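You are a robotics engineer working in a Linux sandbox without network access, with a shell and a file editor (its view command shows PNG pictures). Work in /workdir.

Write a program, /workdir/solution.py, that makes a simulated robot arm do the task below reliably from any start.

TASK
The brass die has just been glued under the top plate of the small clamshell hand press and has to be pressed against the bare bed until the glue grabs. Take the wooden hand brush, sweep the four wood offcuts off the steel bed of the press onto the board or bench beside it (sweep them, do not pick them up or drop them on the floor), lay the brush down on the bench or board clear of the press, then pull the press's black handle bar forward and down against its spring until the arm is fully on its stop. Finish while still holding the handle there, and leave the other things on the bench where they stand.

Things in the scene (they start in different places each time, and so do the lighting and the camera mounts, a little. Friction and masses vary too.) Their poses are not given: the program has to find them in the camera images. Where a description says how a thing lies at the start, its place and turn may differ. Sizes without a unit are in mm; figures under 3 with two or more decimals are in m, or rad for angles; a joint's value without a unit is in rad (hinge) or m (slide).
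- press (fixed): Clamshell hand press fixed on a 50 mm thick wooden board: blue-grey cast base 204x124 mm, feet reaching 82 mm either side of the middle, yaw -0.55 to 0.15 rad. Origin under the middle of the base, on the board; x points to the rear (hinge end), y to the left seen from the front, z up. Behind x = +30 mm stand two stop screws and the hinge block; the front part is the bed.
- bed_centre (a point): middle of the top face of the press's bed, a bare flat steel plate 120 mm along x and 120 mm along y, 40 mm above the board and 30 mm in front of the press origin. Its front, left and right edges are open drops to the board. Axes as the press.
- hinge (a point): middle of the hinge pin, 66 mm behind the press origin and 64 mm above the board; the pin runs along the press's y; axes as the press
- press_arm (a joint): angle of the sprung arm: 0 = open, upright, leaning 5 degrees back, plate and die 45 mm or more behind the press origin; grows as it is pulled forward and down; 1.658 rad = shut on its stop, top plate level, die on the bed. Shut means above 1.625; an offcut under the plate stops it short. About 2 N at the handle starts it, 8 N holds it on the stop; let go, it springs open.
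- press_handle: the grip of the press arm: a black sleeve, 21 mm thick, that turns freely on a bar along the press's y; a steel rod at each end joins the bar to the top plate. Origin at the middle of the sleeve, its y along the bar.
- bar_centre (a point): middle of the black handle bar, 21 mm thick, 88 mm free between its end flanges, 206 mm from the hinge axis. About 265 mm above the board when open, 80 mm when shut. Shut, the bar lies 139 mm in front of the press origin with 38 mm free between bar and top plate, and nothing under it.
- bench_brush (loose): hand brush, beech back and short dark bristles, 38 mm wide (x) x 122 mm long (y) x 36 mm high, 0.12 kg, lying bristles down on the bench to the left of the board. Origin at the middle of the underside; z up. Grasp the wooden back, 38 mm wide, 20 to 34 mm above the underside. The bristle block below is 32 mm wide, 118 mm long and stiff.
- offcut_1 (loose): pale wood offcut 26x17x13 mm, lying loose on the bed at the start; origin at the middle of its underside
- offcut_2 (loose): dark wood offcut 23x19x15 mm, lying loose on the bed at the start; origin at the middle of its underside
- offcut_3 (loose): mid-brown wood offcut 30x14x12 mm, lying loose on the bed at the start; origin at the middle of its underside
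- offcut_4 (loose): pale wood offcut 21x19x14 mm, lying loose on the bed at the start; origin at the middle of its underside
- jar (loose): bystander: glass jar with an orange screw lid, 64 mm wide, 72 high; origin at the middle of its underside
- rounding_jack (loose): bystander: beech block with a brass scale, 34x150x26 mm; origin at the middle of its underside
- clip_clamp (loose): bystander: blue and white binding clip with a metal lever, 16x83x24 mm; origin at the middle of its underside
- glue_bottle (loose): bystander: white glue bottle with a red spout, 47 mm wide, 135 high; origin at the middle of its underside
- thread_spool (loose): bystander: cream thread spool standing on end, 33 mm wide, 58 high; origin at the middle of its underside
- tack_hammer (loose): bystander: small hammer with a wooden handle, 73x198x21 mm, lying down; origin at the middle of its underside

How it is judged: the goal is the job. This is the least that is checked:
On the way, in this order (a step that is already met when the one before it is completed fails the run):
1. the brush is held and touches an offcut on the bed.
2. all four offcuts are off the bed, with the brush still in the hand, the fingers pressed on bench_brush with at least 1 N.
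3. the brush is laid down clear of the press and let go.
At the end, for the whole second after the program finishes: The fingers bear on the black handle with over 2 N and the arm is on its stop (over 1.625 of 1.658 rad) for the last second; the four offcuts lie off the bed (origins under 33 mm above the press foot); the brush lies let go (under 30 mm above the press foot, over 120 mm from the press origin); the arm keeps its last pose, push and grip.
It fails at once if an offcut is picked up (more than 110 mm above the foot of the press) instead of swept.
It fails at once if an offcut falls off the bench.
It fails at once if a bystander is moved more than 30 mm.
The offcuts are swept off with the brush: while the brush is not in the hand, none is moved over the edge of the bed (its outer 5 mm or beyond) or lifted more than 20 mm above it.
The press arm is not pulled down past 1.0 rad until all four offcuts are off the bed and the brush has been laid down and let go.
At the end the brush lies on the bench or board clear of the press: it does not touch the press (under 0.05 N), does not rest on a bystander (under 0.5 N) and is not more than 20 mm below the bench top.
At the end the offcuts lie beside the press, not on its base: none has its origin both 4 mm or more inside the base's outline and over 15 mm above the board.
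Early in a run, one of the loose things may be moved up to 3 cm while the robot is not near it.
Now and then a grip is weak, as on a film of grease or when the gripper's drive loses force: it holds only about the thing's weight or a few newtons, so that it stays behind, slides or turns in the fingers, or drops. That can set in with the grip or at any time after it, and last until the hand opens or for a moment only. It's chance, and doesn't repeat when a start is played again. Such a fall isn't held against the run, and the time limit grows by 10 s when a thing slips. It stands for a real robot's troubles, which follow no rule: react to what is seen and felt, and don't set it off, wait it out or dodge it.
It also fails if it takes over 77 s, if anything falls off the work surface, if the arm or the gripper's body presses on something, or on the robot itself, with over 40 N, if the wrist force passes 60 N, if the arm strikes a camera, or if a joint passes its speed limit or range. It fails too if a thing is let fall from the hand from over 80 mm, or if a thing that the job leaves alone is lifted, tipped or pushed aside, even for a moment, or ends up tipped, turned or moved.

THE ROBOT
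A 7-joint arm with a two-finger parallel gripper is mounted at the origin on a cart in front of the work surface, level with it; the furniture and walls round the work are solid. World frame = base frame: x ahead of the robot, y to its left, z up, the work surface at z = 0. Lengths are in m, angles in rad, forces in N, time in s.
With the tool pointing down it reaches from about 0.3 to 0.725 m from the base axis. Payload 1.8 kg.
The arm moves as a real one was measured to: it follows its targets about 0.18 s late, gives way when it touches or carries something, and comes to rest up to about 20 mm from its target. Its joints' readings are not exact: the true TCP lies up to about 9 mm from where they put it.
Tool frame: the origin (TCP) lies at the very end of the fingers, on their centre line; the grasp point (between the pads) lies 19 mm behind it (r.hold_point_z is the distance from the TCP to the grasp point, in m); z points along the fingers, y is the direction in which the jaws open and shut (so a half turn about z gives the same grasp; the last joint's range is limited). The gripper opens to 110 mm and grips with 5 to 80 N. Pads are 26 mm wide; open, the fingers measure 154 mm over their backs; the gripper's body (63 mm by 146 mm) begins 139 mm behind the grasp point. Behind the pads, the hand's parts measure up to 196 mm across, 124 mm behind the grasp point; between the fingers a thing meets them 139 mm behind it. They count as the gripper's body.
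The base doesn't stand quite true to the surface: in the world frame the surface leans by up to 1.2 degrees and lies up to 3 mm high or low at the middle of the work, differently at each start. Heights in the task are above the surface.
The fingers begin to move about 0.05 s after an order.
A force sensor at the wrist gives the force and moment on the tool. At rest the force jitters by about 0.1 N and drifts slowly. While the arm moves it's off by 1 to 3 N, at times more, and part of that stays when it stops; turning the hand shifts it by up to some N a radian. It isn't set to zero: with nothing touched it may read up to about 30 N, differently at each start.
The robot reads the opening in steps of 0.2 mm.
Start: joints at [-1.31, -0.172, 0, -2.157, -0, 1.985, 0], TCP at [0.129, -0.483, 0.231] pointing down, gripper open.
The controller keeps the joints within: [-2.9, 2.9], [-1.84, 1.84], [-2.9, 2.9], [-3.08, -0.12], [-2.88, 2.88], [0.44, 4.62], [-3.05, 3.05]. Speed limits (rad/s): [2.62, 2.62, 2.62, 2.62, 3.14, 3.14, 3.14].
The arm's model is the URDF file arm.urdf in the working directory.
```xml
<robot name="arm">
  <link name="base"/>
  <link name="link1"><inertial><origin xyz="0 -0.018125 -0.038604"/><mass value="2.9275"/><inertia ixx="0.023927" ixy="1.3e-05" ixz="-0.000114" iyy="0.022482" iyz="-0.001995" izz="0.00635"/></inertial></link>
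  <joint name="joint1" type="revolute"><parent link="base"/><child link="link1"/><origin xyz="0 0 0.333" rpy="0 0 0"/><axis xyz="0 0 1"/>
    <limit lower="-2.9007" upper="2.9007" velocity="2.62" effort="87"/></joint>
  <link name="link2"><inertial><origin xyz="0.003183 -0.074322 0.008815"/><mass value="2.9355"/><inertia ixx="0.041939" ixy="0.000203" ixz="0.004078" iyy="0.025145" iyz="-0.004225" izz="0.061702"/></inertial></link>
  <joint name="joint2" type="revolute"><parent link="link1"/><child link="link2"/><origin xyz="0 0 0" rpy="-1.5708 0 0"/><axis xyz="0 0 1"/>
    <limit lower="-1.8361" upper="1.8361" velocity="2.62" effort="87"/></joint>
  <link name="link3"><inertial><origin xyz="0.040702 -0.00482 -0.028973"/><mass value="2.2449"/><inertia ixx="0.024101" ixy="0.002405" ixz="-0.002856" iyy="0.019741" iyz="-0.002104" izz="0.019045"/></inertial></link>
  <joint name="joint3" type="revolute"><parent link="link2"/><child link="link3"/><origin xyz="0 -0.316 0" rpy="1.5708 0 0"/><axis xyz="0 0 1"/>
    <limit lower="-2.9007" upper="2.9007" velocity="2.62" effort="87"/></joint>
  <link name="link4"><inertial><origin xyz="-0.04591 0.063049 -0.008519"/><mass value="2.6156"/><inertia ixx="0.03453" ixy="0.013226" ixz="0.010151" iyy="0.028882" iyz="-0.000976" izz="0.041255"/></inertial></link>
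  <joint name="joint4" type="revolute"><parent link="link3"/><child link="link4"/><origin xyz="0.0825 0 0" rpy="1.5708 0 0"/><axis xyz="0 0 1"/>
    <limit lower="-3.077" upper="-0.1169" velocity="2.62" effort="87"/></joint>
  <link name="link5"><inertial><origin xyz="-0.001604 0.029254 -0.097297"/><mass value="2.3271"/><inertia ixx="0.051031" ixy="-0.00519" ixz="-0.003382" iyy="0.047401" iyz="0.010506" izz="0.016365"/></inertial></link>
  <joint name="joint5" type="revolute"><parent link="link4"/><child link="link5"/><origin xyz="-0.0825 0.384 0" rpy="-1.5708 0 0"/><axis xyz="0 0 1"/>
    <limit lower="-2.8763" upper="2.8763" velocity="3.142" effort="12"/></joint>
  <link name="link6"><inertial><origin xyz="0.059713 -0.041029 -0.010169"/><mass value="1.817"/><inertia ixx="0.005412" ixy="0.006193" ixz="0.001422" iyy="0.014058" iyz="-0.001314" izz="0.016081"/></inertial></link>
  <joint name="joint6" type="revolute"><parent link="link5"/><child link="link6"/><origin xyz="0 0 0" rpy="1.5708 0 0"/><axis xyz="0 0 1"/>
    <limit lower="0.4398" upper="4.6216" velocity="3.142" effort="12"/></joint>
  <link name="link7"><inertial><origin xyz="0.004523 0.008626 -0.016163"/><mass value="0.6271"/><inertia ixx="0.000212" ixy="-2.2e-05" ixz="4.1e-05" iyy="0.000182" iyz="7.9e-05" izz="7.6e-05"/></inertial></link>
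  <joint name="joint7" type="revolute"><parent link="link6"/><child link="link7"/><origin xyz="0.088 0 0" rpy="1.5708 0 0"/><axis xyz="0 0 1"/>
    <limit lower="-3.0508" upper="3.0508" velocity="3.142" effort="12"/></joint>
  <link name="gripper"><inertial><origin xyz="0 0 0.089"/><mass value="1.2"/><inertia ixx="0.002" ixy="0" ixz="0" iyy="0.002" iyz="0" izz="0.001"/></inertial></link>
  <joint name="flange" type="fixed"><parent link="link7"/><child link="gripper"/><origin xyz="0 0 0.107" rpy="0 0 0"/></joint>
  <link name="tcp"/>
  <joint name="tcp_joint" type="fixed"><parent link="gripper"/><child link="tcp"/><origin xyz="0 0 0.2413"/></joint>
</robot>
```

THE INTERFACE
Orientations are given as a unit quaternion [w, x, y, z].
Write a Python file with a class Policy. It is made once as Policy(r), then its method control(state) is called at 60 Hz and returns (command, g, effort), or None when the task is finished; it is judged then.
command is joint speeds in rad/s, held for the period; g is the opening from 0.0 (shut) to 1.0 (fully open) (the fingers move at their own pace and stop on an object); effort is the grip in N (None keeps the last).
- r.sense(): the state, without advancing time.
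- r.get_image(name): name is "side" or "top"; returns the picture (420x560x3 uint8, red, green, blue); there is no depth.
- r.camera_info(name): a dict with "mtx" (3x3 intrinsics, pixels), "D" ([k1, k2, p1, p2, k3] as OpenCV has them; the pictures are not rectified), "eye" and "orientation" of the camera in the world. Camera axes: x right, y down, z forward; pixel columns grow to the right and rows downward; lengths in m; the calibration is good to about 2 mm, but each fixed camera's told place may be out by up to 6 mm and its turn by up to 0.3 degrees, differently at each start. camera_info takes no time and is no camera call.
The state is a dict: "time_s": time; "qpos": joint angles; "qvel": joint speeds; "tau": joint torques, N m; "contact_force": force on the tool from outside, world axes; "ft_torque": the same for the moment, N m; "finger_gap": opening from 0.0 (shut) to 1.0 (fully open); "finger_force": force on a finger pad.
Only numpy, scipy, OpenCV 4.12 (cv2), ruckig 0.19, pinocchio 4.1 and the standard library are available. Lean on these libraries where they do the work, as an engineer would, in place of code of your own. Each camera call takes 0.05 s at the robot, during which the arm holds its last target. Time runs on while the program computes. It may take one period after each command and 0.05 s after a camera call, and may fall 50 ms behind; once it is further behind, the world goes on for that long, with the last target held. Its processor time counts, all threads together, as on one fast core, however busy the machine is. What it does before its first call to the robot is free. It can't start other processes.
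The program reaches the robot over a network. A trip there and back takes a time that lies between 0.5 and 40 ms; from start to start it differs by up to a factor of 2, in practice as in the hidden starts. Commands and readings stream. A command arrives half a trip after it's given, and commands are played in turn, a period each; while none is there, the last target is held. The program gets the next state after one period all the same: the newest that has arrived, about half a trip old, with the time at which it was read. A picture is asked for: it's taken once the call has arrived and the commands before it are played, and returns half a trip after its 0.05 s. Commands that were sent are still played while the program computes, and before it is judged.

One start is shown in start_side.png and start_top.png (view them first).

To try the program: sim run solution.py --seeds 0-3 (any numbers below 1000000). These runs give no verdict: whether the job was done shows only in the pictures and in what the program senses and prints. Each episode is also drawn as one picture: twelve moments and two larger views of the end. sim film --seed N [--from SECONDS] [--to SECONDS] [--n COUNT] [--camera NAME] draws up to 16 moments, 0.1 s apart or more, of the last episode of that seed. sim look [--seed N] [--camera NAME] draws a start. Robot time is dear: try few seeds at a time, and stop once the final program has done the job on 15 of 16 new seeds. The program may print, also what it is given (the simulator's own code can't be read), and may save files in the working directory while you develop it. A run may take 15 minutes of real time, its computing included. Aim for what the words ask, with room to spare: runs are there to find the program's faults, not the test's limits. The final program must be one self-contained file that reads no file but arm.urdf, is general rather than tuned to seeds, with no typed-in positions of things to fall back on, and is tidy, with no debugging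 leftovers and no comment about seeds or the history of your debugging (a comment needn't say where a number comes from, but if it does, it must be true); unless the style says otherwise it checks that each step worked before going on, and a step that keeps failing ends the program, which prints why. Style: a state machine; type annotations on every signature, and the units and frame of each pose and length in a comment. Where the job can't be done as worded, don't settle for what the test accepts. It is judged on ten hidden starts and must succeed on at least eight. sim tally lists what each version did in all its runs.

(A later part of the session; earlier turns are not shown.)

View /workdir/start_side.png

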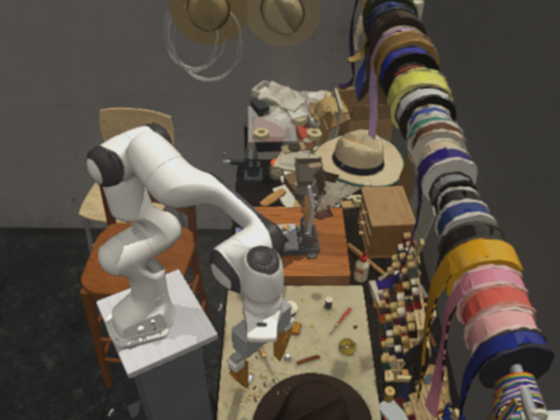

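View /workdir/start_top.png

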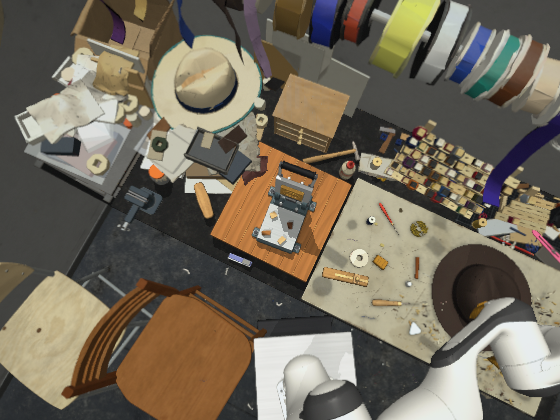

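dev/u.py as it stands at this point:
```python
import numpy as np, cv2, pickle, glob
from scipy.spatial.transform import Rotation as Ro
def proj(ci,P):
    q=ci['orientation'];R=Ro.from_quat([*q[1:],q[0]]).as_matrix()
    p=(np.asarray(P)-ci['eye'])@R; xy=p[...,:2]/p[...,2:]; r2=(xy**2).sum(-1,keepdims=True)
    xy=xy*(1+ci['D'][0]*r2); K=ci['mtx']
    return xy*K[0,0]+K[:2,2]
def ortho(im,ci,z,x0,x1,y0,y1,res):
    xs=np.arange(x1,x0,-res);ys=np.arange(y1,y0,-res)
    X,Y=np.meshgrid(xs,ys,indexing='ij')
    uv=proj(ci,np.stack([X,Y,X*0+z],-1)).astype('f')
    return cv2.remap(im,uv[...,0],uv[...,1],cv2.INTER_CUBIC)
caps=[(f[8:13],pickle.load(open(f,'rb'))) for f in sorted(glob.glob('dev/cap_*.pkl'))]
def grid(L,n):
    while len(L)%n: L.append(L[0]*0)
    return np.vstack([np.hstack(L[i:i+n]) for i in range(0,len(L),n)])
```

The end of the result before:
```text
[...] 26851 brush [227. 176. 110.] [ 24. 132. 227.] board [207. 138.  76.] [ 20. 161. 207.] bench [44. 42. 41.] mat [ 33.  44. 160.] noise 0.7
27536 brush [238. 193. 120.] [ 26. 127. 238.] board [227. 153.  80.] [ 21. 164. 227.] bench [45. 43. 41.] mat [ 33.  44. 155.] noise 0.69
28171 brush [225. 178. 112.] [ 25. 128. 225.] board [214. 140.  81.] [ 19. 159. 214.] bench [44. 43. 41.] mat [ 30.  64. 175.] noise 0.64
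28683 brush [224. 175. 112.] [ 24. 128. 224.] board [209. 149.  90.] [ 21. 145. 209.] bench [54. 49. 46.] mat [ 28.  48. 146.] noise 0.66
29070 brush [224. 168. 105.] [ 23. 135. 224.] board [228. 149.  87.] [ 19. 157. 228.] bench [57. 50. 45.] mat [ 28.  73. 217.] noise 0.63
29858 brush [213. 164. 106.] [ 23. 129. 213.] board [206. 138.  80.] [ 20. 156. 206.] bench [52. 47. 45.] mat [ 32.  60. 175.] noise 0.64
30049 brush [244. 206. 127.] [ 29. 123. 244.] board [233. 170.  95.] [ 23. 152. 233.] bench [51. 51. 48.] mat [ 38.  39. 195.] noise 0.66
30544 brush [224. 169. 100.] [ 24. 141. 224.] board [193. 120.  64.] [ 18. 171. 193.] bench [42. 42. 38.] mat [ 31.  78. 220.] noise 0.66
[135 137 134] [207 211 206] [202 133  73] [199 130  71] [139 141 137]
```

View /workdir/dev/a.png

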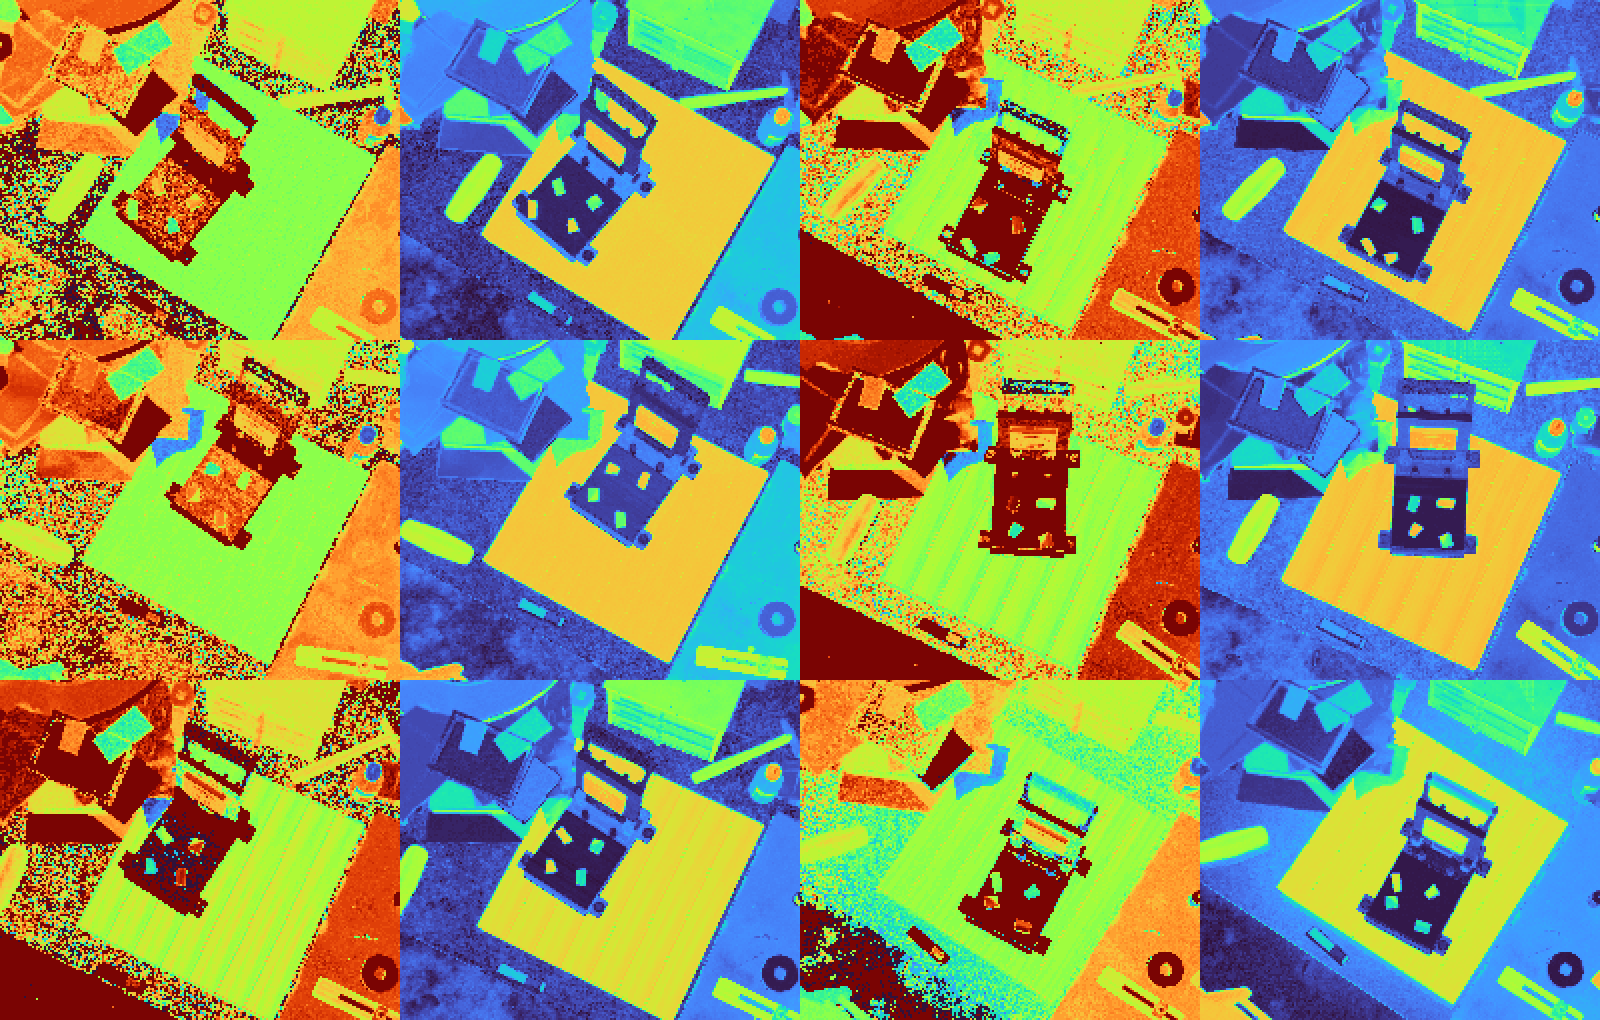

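```bash
cd /workdir; cat > dev/p1.py <<'E'
"""Sweep the offcuts off the bed of the hand press, lay the brush down and shut the press.

Units are m, rad, s and N throughout. Frames:
  world  the robot's base frame; the bench top is near z = 0.
  press  origin on the board under the middle of the base; x to the rear, y to the left, z up.
  tool   origin (TCP) at the finger ends; z along the fingers, y along the jaw travel.
"""
from __future__ import annotations

from collections import deque
from dataclasses import dataclass
from enum import Enum, auto
from typing import Any, Callable, Generator

import cv2
import numpy as np
import pinocchio as pin
from scipy.ndimage import map_coordinates
from scipy.optimize import minimize
from scipy.spatial.transform import Rotation

cv2.setNumThreads(1)

Array = np.ndarray
DT = 1 / 60  # s, control period

# Sizes from the task description (m).
BOARD_THICKNESS = 0.050
BED_X, BED_Z, BED_HALF = -0.030, 0.040, 0.060  # press frame: middle of the bed's top; half its side
BASE_FRONT_X = -0.102  # press frame
FOOT_Y = 0.082  # press frame
HINGE = np.array([0.066, 0.0, 0.064])  # press frame
BAR_SHUT = np.array([-0.139, 0.0, 0.080])  # press frame
BAR_THICKNESS = 0.021
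BRUSH_WIDTH, BRUSH_LENGTH, BRUSH_HEIGHT = 0.038, 0.122, 0.036
BRISTLE_WIDTH, BRISTLE_LENGTH = 0.032, 0.118
OFFCUT_HEIGHT = 0.013
JAW_SPAN = 0.110
PRESS_YAWS = (-0.55, 0.15)  # rad, world frame
SHUT_ANGLE = 1.658  # rad


def rot_z(angle: float) -> Array:
    """Rotation matrix for a turn about z (rad)."""
    return pin.rpy.rpyToMatrix(0.0, 0.0, angle)


def heading(angle: float) -> Array:
    """Horizontal unit vector at an angle (rad) from x."""
    return np.array([np.cos(angle), np.sin(angle), 0.0])


@dataclass
class Frame:
    """An upright frame: origin (m) and yaw (rad) in the world frame."""
    origin: Array
    yaw: float

    def to_world(self, local: Array | tuple[float, ...]) -> Array:
        return self.origin + np.asarray(local) @ rot_z(self.yaw).T

    def to_local(self, world: Array) -> Array:
        return (world - self.origin) @ rot_z(self.yaw)


# ---------------------------------------------------------------------------------- vision

class Picture:
    """A camera picture with its calibration."""

    def __init__(self, rgb: Array, info: dict[str, Any]) -> None:
        w, x, y, z = info["orientation"]
        self.rgb = rgb
        self.rotation = Rotation.from_quat([x, y, z, w]).as_matrix()  # camera to world
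        self.eye = np.asarray(info["eye"])  # m, world frame
        self.mtx = np.asarray(info["mtx"])
        self.radial = np.asarray(info["D"])[[4, 1, 0]]

    def project(self, points: Array) -> Array:
        """Pixel (column, row) of points (m, world frame)."""
        local = (points - self.eye) @ self.rotation
        xy = local[..., :2] / local[..., 2:]
        r2 = xy[..., :1] ** 2 + xy[..., 1:] ** 2
        return xy * (1 + r2 * np.polyval(self.radial, r2)) * np.diag(self.mtx)[:2] + self.mtx[:2, 2]


class Plan:
    """A picture resampled on a level rectangle: rows run along the frame's x, columns along its y."""

    def __init__(self, picture: Picture, frame: Frame, half_x: float, half_y: float, cell: float) -> None:
        """The rectangle is centred on the frame; its half sides and the cell size are in m."""
        self.frame, self.cell = frame, cell
        self.middle = np.round(np.array([half_x, half_y]) / cell)
        self.local = (np.stack(np.indices((2 * self.middle + 1).astype(int)), -1) - self.middle) * cell
        self.world = frame.to_world(np.dstack([self.local, np.zeros(self.local.shape[:2])]))
        self.rgb = cv2.remap(picture.rgb, picture.project(self.world).astype(np.float32), None, cv2.INTER_LINEAR)
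        hsv = cv2.cvtColor(self.rgb.astype(np.float32), cv2.COLOR_RGB2HSV)
        self.hue, self.saturation, self.value = cv2.split(hsv)  # degrees, 0..1, 0..255

    def point(self, row: float, column: float) -> Array:
        """Position (m, world frame) of a cell."""
        return self.frame.to_world((*((np.array([row, column]) - self.middle) * self.cell), 0.0))

    def sample(self, layer: Array, points: Array) -> Array:
        """Values of a layer at points (m, world frame)."""
        cells = self.frame.to_local(points)[..., :2] / self.cell + self.middle
        return map_coordinates(layer, np.moveaxis(cells, -1, 0), order=1, mode="nearest")

    def best_rectangle(self, mask: Array, allowed: Array, length: float, width: float,
                       yaws: Array) -> tuple[Frame, float]:
        """The rectangle (m) that the mask fills best and overflows least, and its score (1 = perfect).

        Its middle is an allowed cell and its length lies at one of the yaws (rad, world frame).
        """
        rim = 0.012  # m
        reach = int(np.hypot(length / 2 + rim, width / 2 + rim) / self.cell) + 1
        offsets = np.moveaxis(np.mgrid[-reach:reach + 1, -reach:reach + 1], 0, -1) * self.cell
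        best = (self.frame, -np.inf)
        for yaw in yaws:
            beyond = (np.abs(offsets @ rot_z(yaw - self.frame.yaw)[:2, :2]) - (length / 2, width / 2)).max(-1)
            inside, around = beyond < 0, (beyond >= 0) & (beyond < rim)
            kernel = (inside / inside.sum() - around / around.sum()).astype(np.float32)
            score = np.where(allowed, cv2.filter2D(mask.astype(np.float32), -1, kernel), -1.0)
            cell = np.unravel_index(score.argmax(), score.shape)
            if score[cell] > best[1]:
                best = (Frame(self.point(*cell), float(yaw)), float(score[cell]))
        return best

    def fit_edges(self, layer: Array, start: Frame, edge: Array, outward: Array) -> Frame:
        """Shift and turn an outline until the layer falls most steeply across it.

        edge holds the outline's points (m) and outward their unit normals, both in the outline's frame.
        """
        step = 0.003 * outward  # m, about a pixel of the top camera

        def moved(change: Array) -> Frame:
            return Frame(start.to_world((change[0], change[1], 0.0)), start.yaw + change[2] / 0.06)

        def cost(change: Array) -> float:
            inner, outer = self.sample(layer, moved(change).to_world(np.stack([edge - step, edge + step])))
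            return float(np.mean(outer - inner))

        simplex = np.vstack([np.zeros(3), 0.002 * np.eye(3)])
        options = {"initial_simplex": simplex, "xatol": 1e-4, "fatol": np.inf}
        return moved(minimize(cost, np.zeros(3), method="Nelder-Mead", options=options).x)


def rectangle_outline(length: float, width: float) -> tuple[Array, Array]:
    """Points (m) along the sides of a centred rectangle, corners left out, and their outward normals."""
    half = np.array([length, width, 0.0]) / 2
    points, normals = [], []
    for normal in ((1, 0, 0), (-1, 0, 0), (0, 1, 0), (0, -1, 0)):
        along = np.cross(normal, (0, 0, 1))
        for share in np.linspace(-0.85, 0.85, max(3, int(np.abs(along) @ half / 0.002))):
            points.append((normal + share * along) * half)
            normals.append(normal)
    return np.array(points), np.array(normals, float)


@dataclass
class Board:
    """The board: the middle of its top face, and its half sides (m) along that frame's x and y."""
    frame: Frame
    half: Array

    def inset(self, points: Array) -> Array:
        """How far (m) points (m, world frame) lie inside the outline; negative outside."""
        margin = self.half - np.abs(self.frame.to_local(points)[..., :2])
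        return np.where(margin.min(-1) > 0, margin.min(-1), -np.linalg.norm(np.minimum(margin, 0), axis=-1))


def find_board(top: Picture) -> Board | None:
    """The board is the largest patch of saturated orange in the arm's reach."""
    plan = Plan(top, Frame(np.array([0.55, 0.0, BOARD_THICKNESS]), 0.0), 0.28, 0.6, 0.003)
    warm = (plan.hue > 18) & (plan.hue < 42) & (plan.value > 70)
    strong = warm & (plan.saturation > 0.52)
    if not strong.any():
        return None
    orange = warm & (plan.saturation > 0.9 * np.median(plan.saturation[strong]))
    orange = cv2.morphologyEx(orange.astype(np.uint8), cv2.MORPH_CLOSE, np.ones((2, 2), np.uint8), anchor=(0, 0))
    orange = cv2.morphologyEx(np.roll(orange, (1, 1), (0, 1)), cv2.MORPH_OPEN, np.ones((3, 3), np.uint8))
    count, labels, stats, _ = cv2.connectedComponentsWithStats(orange, connectivity=4)
    if count < 2:
        return None
    cells = np.argwhere(labels == 1 + stats[1:, cv2.CC_STAT_AREA].argmax())
    middle, sides, degrees = cv2.minAreaRect(cells.astype(np.float32))
    half = (np.array(sides) + 0.5) * plan.cell / 2
    return Board(Frame(plan.point(*middle), np.radians(degrees)), half) if half.min() > FOOT_Y else None


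def find_press(top: Picture, board: Board) -> Frame | None:
    """The press frame, from the bed: a bright, colourless square on the board."""
    reach = board.half.max() + 0.08
    plan = Plan(top, Frame(board.frame.to_world((0, 0, BED_Z)), 0.0), reach, reach, 0.0025)
    steel = (plan.saturation < 0.16) & (plan.value > 115)
    yaws = np.arange(PRESS_YAWS[0] - 0.05, PRESS_YAWS[1] + 0.1, 0.05)
    bed, score = plan.best_rectangle(steel, board.inset(plan.world) > 0.03, 2 * BED_HALF, 2 * BED_HALF, yaws)
    if score < 0.45:
        return None
    plan = Plan(top, bed, 0.08, 0.08, 0.001)
    whiteness = plan.rgb.min(-1).astype(np.float32)
    bed = plan.fit_edges(whiteness, bed, *rectangle_outline(2 * BED_HALF, 2 * BED_HALF))
    return Frame(bed.to_world((-BED_X, 0, -BED_Z)), bed.yaw)


def find_offcuts(top: Picture, press: Frame) -> Array:
    """Points (x, y in m, press frame) covered by wood on the bed."""
    inner = BED_HALF - 0.004  # keeps the board, seen past the bed's edges, out of it
    plan = Plan(top, Frame(press.to_world((BED_X, 0, BED_Z + 0.002)), press.yaw), inner, inner, 0.002)
    wood = (plan.saturation > np.percentile(plan.saturation, 30) + 0.13) & ((plan.hue < 70) | (plan.hue > 340))
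    wood = cv2.morphologyEx(wood.astype(np.uint8), cv2.MORPH_OPEN, np.ones((3, 3), np.uint8),
                            borderType=cv2.BORDER_CONSTANT, borderValue=0)
    return plan.local[wood > 0] + (BED_X, 0)


def find_brush(top: Picture, first: Picture, board: Board, around: Frame, reach: float) -> Frame | None:
    """The middle of the brush's back, x along its length, within reach (m) of a frame at its height.

    Over the board, whose colour is much the same, only what is paler than in the first picture counts.
    """
    half = reach + BRUSH_LENGTH / 2 + 0.02
    plan, before = (Plan(picture, around, half, half, 0.003) for picture in (top, first))
    drop = (BOARD_THICKNESS - around.origin[2]) / (around.origin[2] - top.eye[2])
    over_board = board.inset(plan.world + drop * (plan.world - top.eye)) > -0.004
    changed = cv2.blur(np.abs(plan.saturation - before.saturation), (3, 3)) > 0.045
    beech = (plan.hue > 24) & (plan.hue < 58) & (plan.saturation > 0.33) & (plan.value > 100)
    beech &= changed | ~over_board
    allowed = np.linalg.norm(plan.local, axis=-1) < reach
    brush, score = plan.best_rectangle(beech, allowed, BRUSH_LENGTH, BRUSH_WIDTH, np.arange(0, np.pi, np.pi / 24))
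    if score < 0.55:
        return None
    near = np.abs(brush.to_local(plan.world))[..., :2] < (BRUSH_LENGTH / 2 + 0.006, BRUSH_WIDTH / 2 + 0.006)
    points = plan.world[beech & near.all(-1)]
    axis = np.linalg.eigh(np.cov(points[:, :2].T))[1][:, 1]
    print('score',score)
    return Frame(points.mean(0), float(np.arctan2(axis[1], axis[0])))
E
cat > dev/tv.py <<'E'
import sys,time;sys.path.insert(0,'dev')
from u import *
from p1 import *
np.set_printoptions(precision=4,suppress=True,linewidth=200)
L=[]
for k,d in caps:
    top=Picture(*d['top']);t=time.process_time()
    b=find_board(top);p=find_press(top,b);o=find_offcuts(top,p)
    left=b.frame.origin+np.array([-np.sin(-.52),np.cos(-.52),0])*.2;left[2]=.033
    br=find_brush(top,top,b,Frame(left,0),0.2)
    t=time.process_time()-t
    edge=br.to_world(np.array([[0,.019,0],[0,-.019,0],[.013,.019,0],[.013,-.019,0],[-.013,.019,0],[-.013,-.019,0]]))
    print(k,'%.2f'%t,b.frame.origin,'%.3f'%b.frame.yaw,b.half,p.origin,'%.3f'%p.yaw,o.min(0),o.max(0),len(o),br.origin,'%.2f'%br.yaw,b.inset(edge).max().round(3))
    S=3;im=cv2.resize(top.rgb[...,::-1],None,fx=S,fy=S,interpolation=cv2.INTER_CUBIC)
    def poly(P,c): cv2.polylines(im,[((top.project(P)+.5)*S-.5).round().astype('i')],True,c,1)
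    sq=np.array([[1,1,0],[1,-1,0],[-1,-1,0],[-1,1,0.]])
    poly(b.frame.to_world(sq*[*b.half,0]),(0,255,0));poly(p.to_world(sq*.06+[-.03,0,.04]),(0,0,255));poly(br.to_world(sq*[.061,.019,0]),(255,0,0))
    poly(p.to_world([[.0998,.044,.2668],[.0998,-.044,.2668]]),(0,255,255))
    for q in o[::3]: im[tuple(((top.project(p.to_world([*q,.042]))+.5)*S).astype(int)[::-1])]=(255,0,255)
    c=(top.project(np.array([.55,.14,.05]))*S).astype(int);L.append(im[c[1]-200:c[1]+220,c[0]-290:c[0]+210])
cv2.imwrite('dev/a.png',grid(L,4))
E
python3 dev/tv.py
```

View /workdir/dev/a.png

```text
score 0.8806930184364319
24242 0.19 [0.5602 0.0436 0.05  ] 1.043 [0.1754 0.1819] [0.6    0.0168 0.05  ] -0.584 [-0.08  -0.032] [0.    0.034] 412 [0.5996 0.3563 0.033 ] 1.68 -0.093
score 0.8727119565010071
24374 0.23 [0.5581 0.0472 0.05  ] 1.052 [0.176 0.182] [0.5024 0.0335 0.05  ] -0.099 [-0.072 -0.036] [0.006 0.048] 463 [0.5455 0.3839 0.033 ] 1.43 -0.091
score 0.8791933059692383
24706 0.21 [0.5508 0.0393 0.05  ] 1.048 [0.1752 0.1812] [0.5511 0.1166 0.05  ] -0.681 [-0.086 -0.038] [0.008 0.054] 437 [0.5652 0.2993 0.033 ] 2.58 -0.038
score 0.866336464881897
25281 0.20 [0.5591 0.0341 0.05  ] 1.046 [0.175  0.1815] [ 0.5544 -0.0095  0.05  ] -0.299 [-0.086 -0.05 ] [-0.024  0.044] 306 [0.6109 0.3137 0.033 ] 2.20 -0.07
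score 0.8374536633491516
25582 0.20 [0.5582 0.0436 0.05  ] 1.045 [0.1754 0.1815] [ 0.5666 -0.0021  0.05  ] -0.670 [-0.064 -0.034] [0.012 0.056] 442 [0.5767 0.3452 0.033 ] 1.00 -0.081
score 0.8518460988998413
25815 0.23 [0.558  0.0387 0.05  ] 1.043 [0.1751 0.1805] [0.5238 0.0662 0.05  ] -0.516 [-0.04 -0.04] [-0.016  0.052] 209 [0.5687 0.3325 0.033 ] 2.36 -0.062
score 0.8464236259460449
26196 0.23 [0.5654 0.0407 0.05  ] 1.045 [0.1765 0.1817] [0.6243 0.0294 0.05  ] -0.642 [-0.084 -0.036] [0.02  0.046] 447 [0.535 0.367 0.033] 1.13 -0.079
score 0.852316677570343
26686 0.22 [0.5594 0.0375 0.05  ] 1.046 [0.1758 0.1822] [0.6267 0.0189 0.05  ] -0.141 [-0.086 -0.042] [-0.028  0.036] 298 [0.587 0.324 0.033] 2.56 -0.066
score 0.8934515714645386
26851 0.22 [0.5633 0.0402 0.05  ] 1.050 [0.1761 0.1819] [0.5704 0.0067 0.05  ] -0.549 [-0.084 -0.042] [0.02  0.052] 452 [0.5941 0.3622 0.033 ] 1.54 -0.098
score 0.8929671049118042
27536 0.22 [0.5677 0.0417 0.05  ] 1.045 [0.1755 0.1816] [0.6165 0.0303 0.05  ] -0.166 [-0.086 -0.042] [0.004 0.05 ] 445 [0.5538 0.3548 0.033 ] 1.07 -0.075
score 0.8668544888496399
28171 0.20 [0.5641 0.0392 0.05  ] 1.043 [0.1764 0.1817] [0.5378 0.0636 0.05  ] -0.694 [-0.078 -0.038] [0.014 0.052] 440 [0.5802 0.3868 0.033 ] 2.37 -0.11
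score 0.8680800795555115
28683 0.22 [0.5627 0.0378 0.05  ] 1.050 [0.1759 0.1815] [0.5094 0.0323 0.05  ] -0.446 [-0.074 -0.042] [0.004 0.054] 410 [0.5663 0.3686 0.033 ] 1.92 -0.09
score 0.8638002872467041
29070 0.19 [0.5605 0.0428 0.05  ] 1.043 [0.1758 0.1806] [ 0.5864 -0.0086  0.05  ] -0.596 [-0.078 -0.038] [0.008 0.046] 482 [0.6039 0.3417 0.033 ] 1.15 -0.089
score 0.8426987528800964
29858 0.22 [0.5662 0.0408 0.05  ] 1.046 [0.1756 0.1811] [0.5337 0.0524 0.05  ] -0.536 [-0.086 -0.048] [-0.018  0.04 ] 269 [0.5803 0.3722 0.033 ] -2.55 -0.098
score 0.7689478397369385
30049 0.23 [0.5544 0.0408 0.05  ] 1.043 [0.1758 0.181 ] [0.6048 0.0962 0.05  ] -0.651 [-0.074 -0.036] [0.016 0.05 ] 420 [0.5754 0.4042 0.033 ] 2.67 -0.129
score 0.8924707770347595
30544 0.23 [0.5564 0.0474 0.05  ] 1.047 [0.1754 0.1809] [0.5842 0.0141 0.05  ] -0.024 [-0.082 -0.054] [0.008 0.038] 469 [0.5754 0.3129 0.033 ] 2.24 -0.042
```

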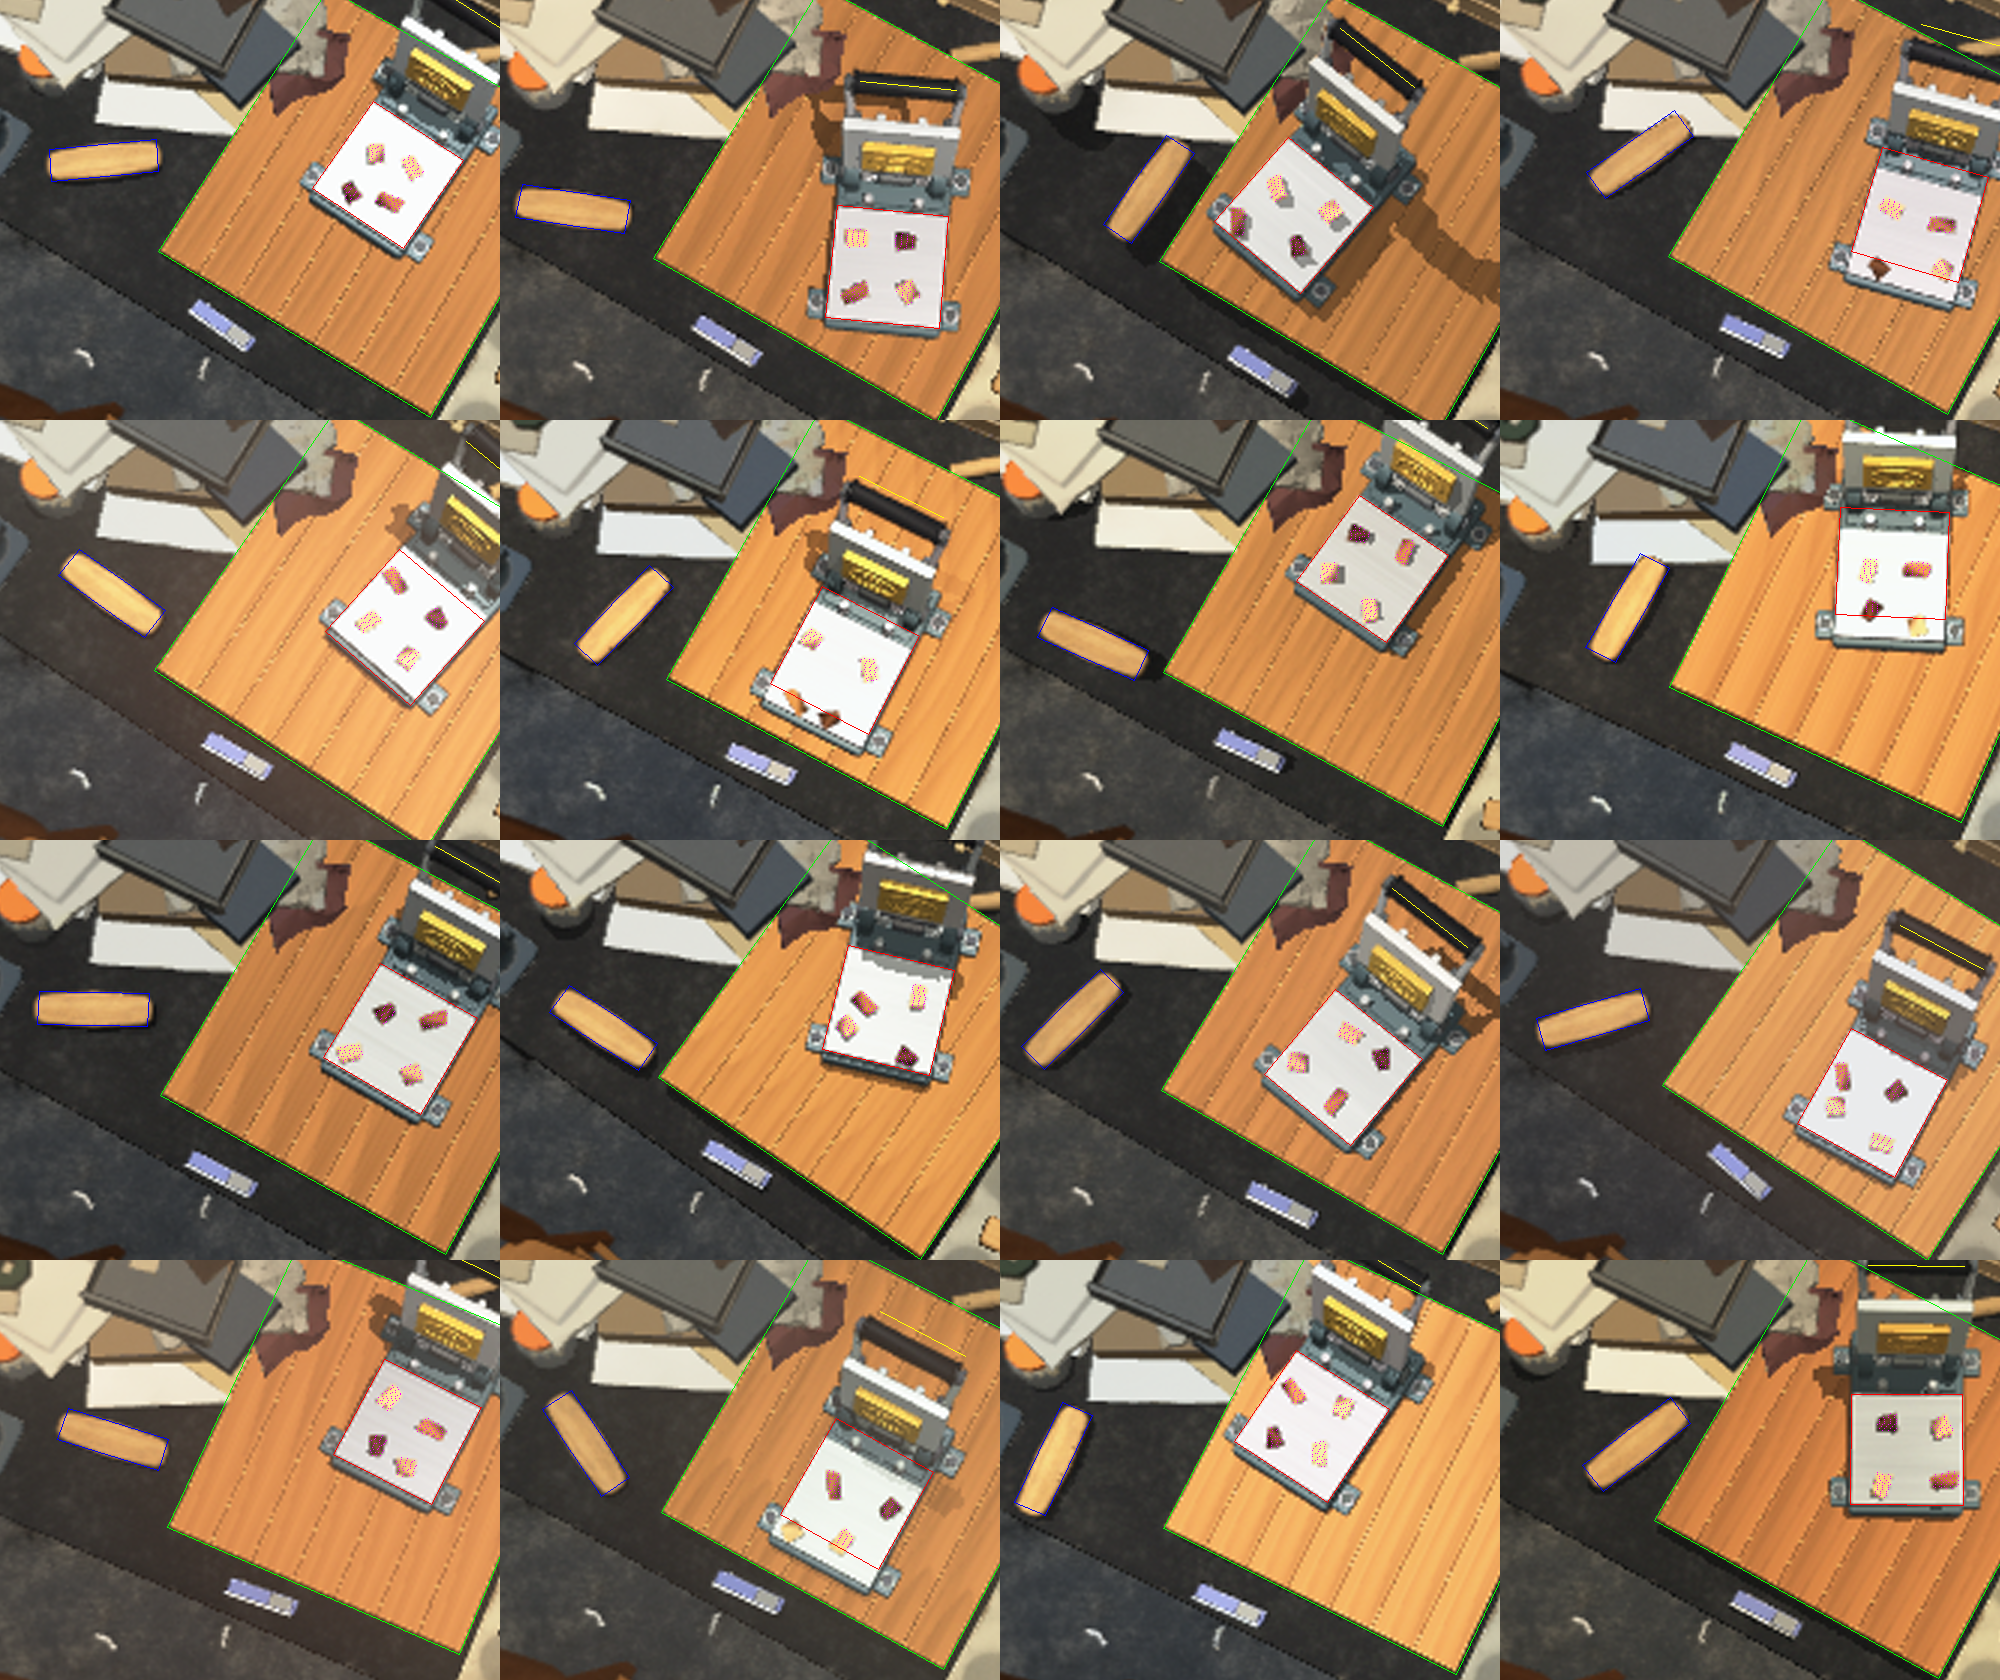

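```bash
cd /workdir; python3 - <<'E'
s=open('dev/p1.py').read()
s=s.replace("""    steel = (plan.saturation < 0.16) & (plan.value > 115)
    yaws = np.arange(PRESS_YAWS[0] - 0.05, PRESS_YAWS[1] + 0.1, 0.05)
    bed, score = plan.best_rectangle(steel, board.inset(plan.world) > 0.03, 2 * BED_HALF, 2 * BED_HALF, yaws)
    if score < 0.45:
""","""    on_board = board.inset(plan.world) > 0.03
    whiteness = plan.rgb.min(-1)
    steel = np.clip((whiteness / np.percentile(whiteness[on_board], 95) - 0.45) / 0.3, 0, 1)
    yaws = np.mean(PRESS_YAWS) + np.arange(-0.7, 0.7, 0.05)  # nearly the quarter turn a square can tell apart
    bed, score = plan.best_rectangle(steel, on_board, 2 * BED_HALF, 2 * BED_HALF, yaws)
    print('bed',score)
    if score < 0.35:
""")
open('dev/p1.py','w').write(s)
E
python3 dev/tv.py | grep -v score | cut -c1-130
```

View /workdir/dev/a.png

```text
bed 0.7525794506072998
24242 0.29 [0.5602 0.0436 0.05  ] 1.043 [0.1754 0.1819] [0.6    0.0168 0.05  ] -0.582 [-0.08  -0.032] [0.    0.034] 416 [0.5996 0.
bed 0.7767437696456909
24374 0.26 [0.5581 0.0472 0.05  ] 1.052 [0.176 0.182] [0.5023 0.0333 0.05  ] -0.097 [-0.072 -0.034] [0.006 0.05 ] 457 [0.5455 0.38
bed 0.8127903938293457
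24706 0.24 [0.5508 0.0393 0.05  ] 1.048 [0.1752 0.1812] [0.551  0.1166 0.05  ] -0.681 [-0.086 -0.038] [0.008 0.054] 438 [0.5652 0.
bed 0.7430629134178162
25281 0.28 [0.5591 0.0341 0.05  ] 1.046 [0.175  0.1815] [ 0.5335 -0.0034  0.05  ] -0.299 [-0.086 -0.048] [-0.002  0.044] 407 [0.61
bed 0.706404983997345
25582 0.25 [0.5582 0.0436 0.05  ] 1.045 [0.1754 0.1815] [ 0.5734 -0.0075  0.05  ] -0.671 [-0.072 -0.034] [0.002 0.056] 430 [0.5767
bed 0.7250187993049622
25815 0.27 [0.558  0.0387 0.05  ] 1.043 [0.1751 0.1805] [0.5094 0.0745 0.05  ] -0.512 [-0.086 -0.04 ] [0.    0.052] 401 [0.5687 0.
bed 0.7913262248039246
26196 0.26 [0.5654 0.0407 0.05  ] 1.045 [0.1765 0.1817] [0.6244 0.0295 0.05  ] -0.639 [-0.084 -0.036] [0.018 0.046] 438 [0.535 0.3
bed 0.7386706471443176
26686 0.24 [0.5594 0.0375 0.05  ] 1.046 [0.1758 0.1822] [0.6034 0.0218 0.05  ] -0.149 [-0.086 -0.042] [-0.004  0.036] 433 [0.587 0
bed 0.7923856973648071
26851 0.28 [0.5633 0.0402 0.05  ] 1.050 [0.1761 0.1819] [0.57   0.0066 0.05  ] -0.544 [-0.084 -0.042] [0.02  0.052] 454 [0.5941 0.
bed 0.7526769638061523
27536 0.27 [0.5677 0.0417 0.05  ] 1.045 [0.1755 0.1816] [0.6166 0.0301 0.05  ] -0.169 [-0.086 -0.042] [0.004 0.05 ] 445 [0.5538 0.
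bed 0.7896342873573303
28171 0.27 [0.5641 0.0392 0.05  ] 1.043 [0.1764 0.1817] [0.5375 0.0635 0.05  ] -0.696 [-0.078 -0.038] [0.014 0.052] 435 [0.5802 0.
bed 0.796040952205658
28683 0.25 [0.5627 0.0378 0.05  ] 1.050 [0.1759 0.1815] [0.5091 0.0326 0.05  ] -0.444 [-0.074 -0.042] [0.004 0.054] 406 [0.5663 0.
bed 0.7272841930389404
29070 0.26 [0.5605 0.0428 0.05  ] 1.043 [0.1758 0.1806] [ 0.5866 -0.009   0.05  ] -0.601 [-0.08  -0.038] [0.008 0.046] 482 [0.6039
bed 0.7633348107337952
29858 0.26 [0.5662 0.0408 0.05  ] 1.046 [0.1756 0.1811] [0.515 0.064 0.05 ] -0.517 [-0.086 -0.048] [0.004 0.052] 412 [0.5803 0.372
bed 0.7949599623680115
30049 0.27 [0.5544 0.0408 0.05  ] 1.043 [0.1758 0.181 ] [0.6049 0.0964 0.05  ] -0.650 [-0.074 -0.036] [0.016 0.05 ] 422 [0.5754 0.
bed 0.7994806170463562
30544 0.28 [0.5564 0.0474 0.05  ] 1.047 [0.1754 0.1809] [0.5842 0.0141 0.05  ] -0.024 [-0.082 -0.054] [0.008 0.038] 469 [0.5754 0.
```

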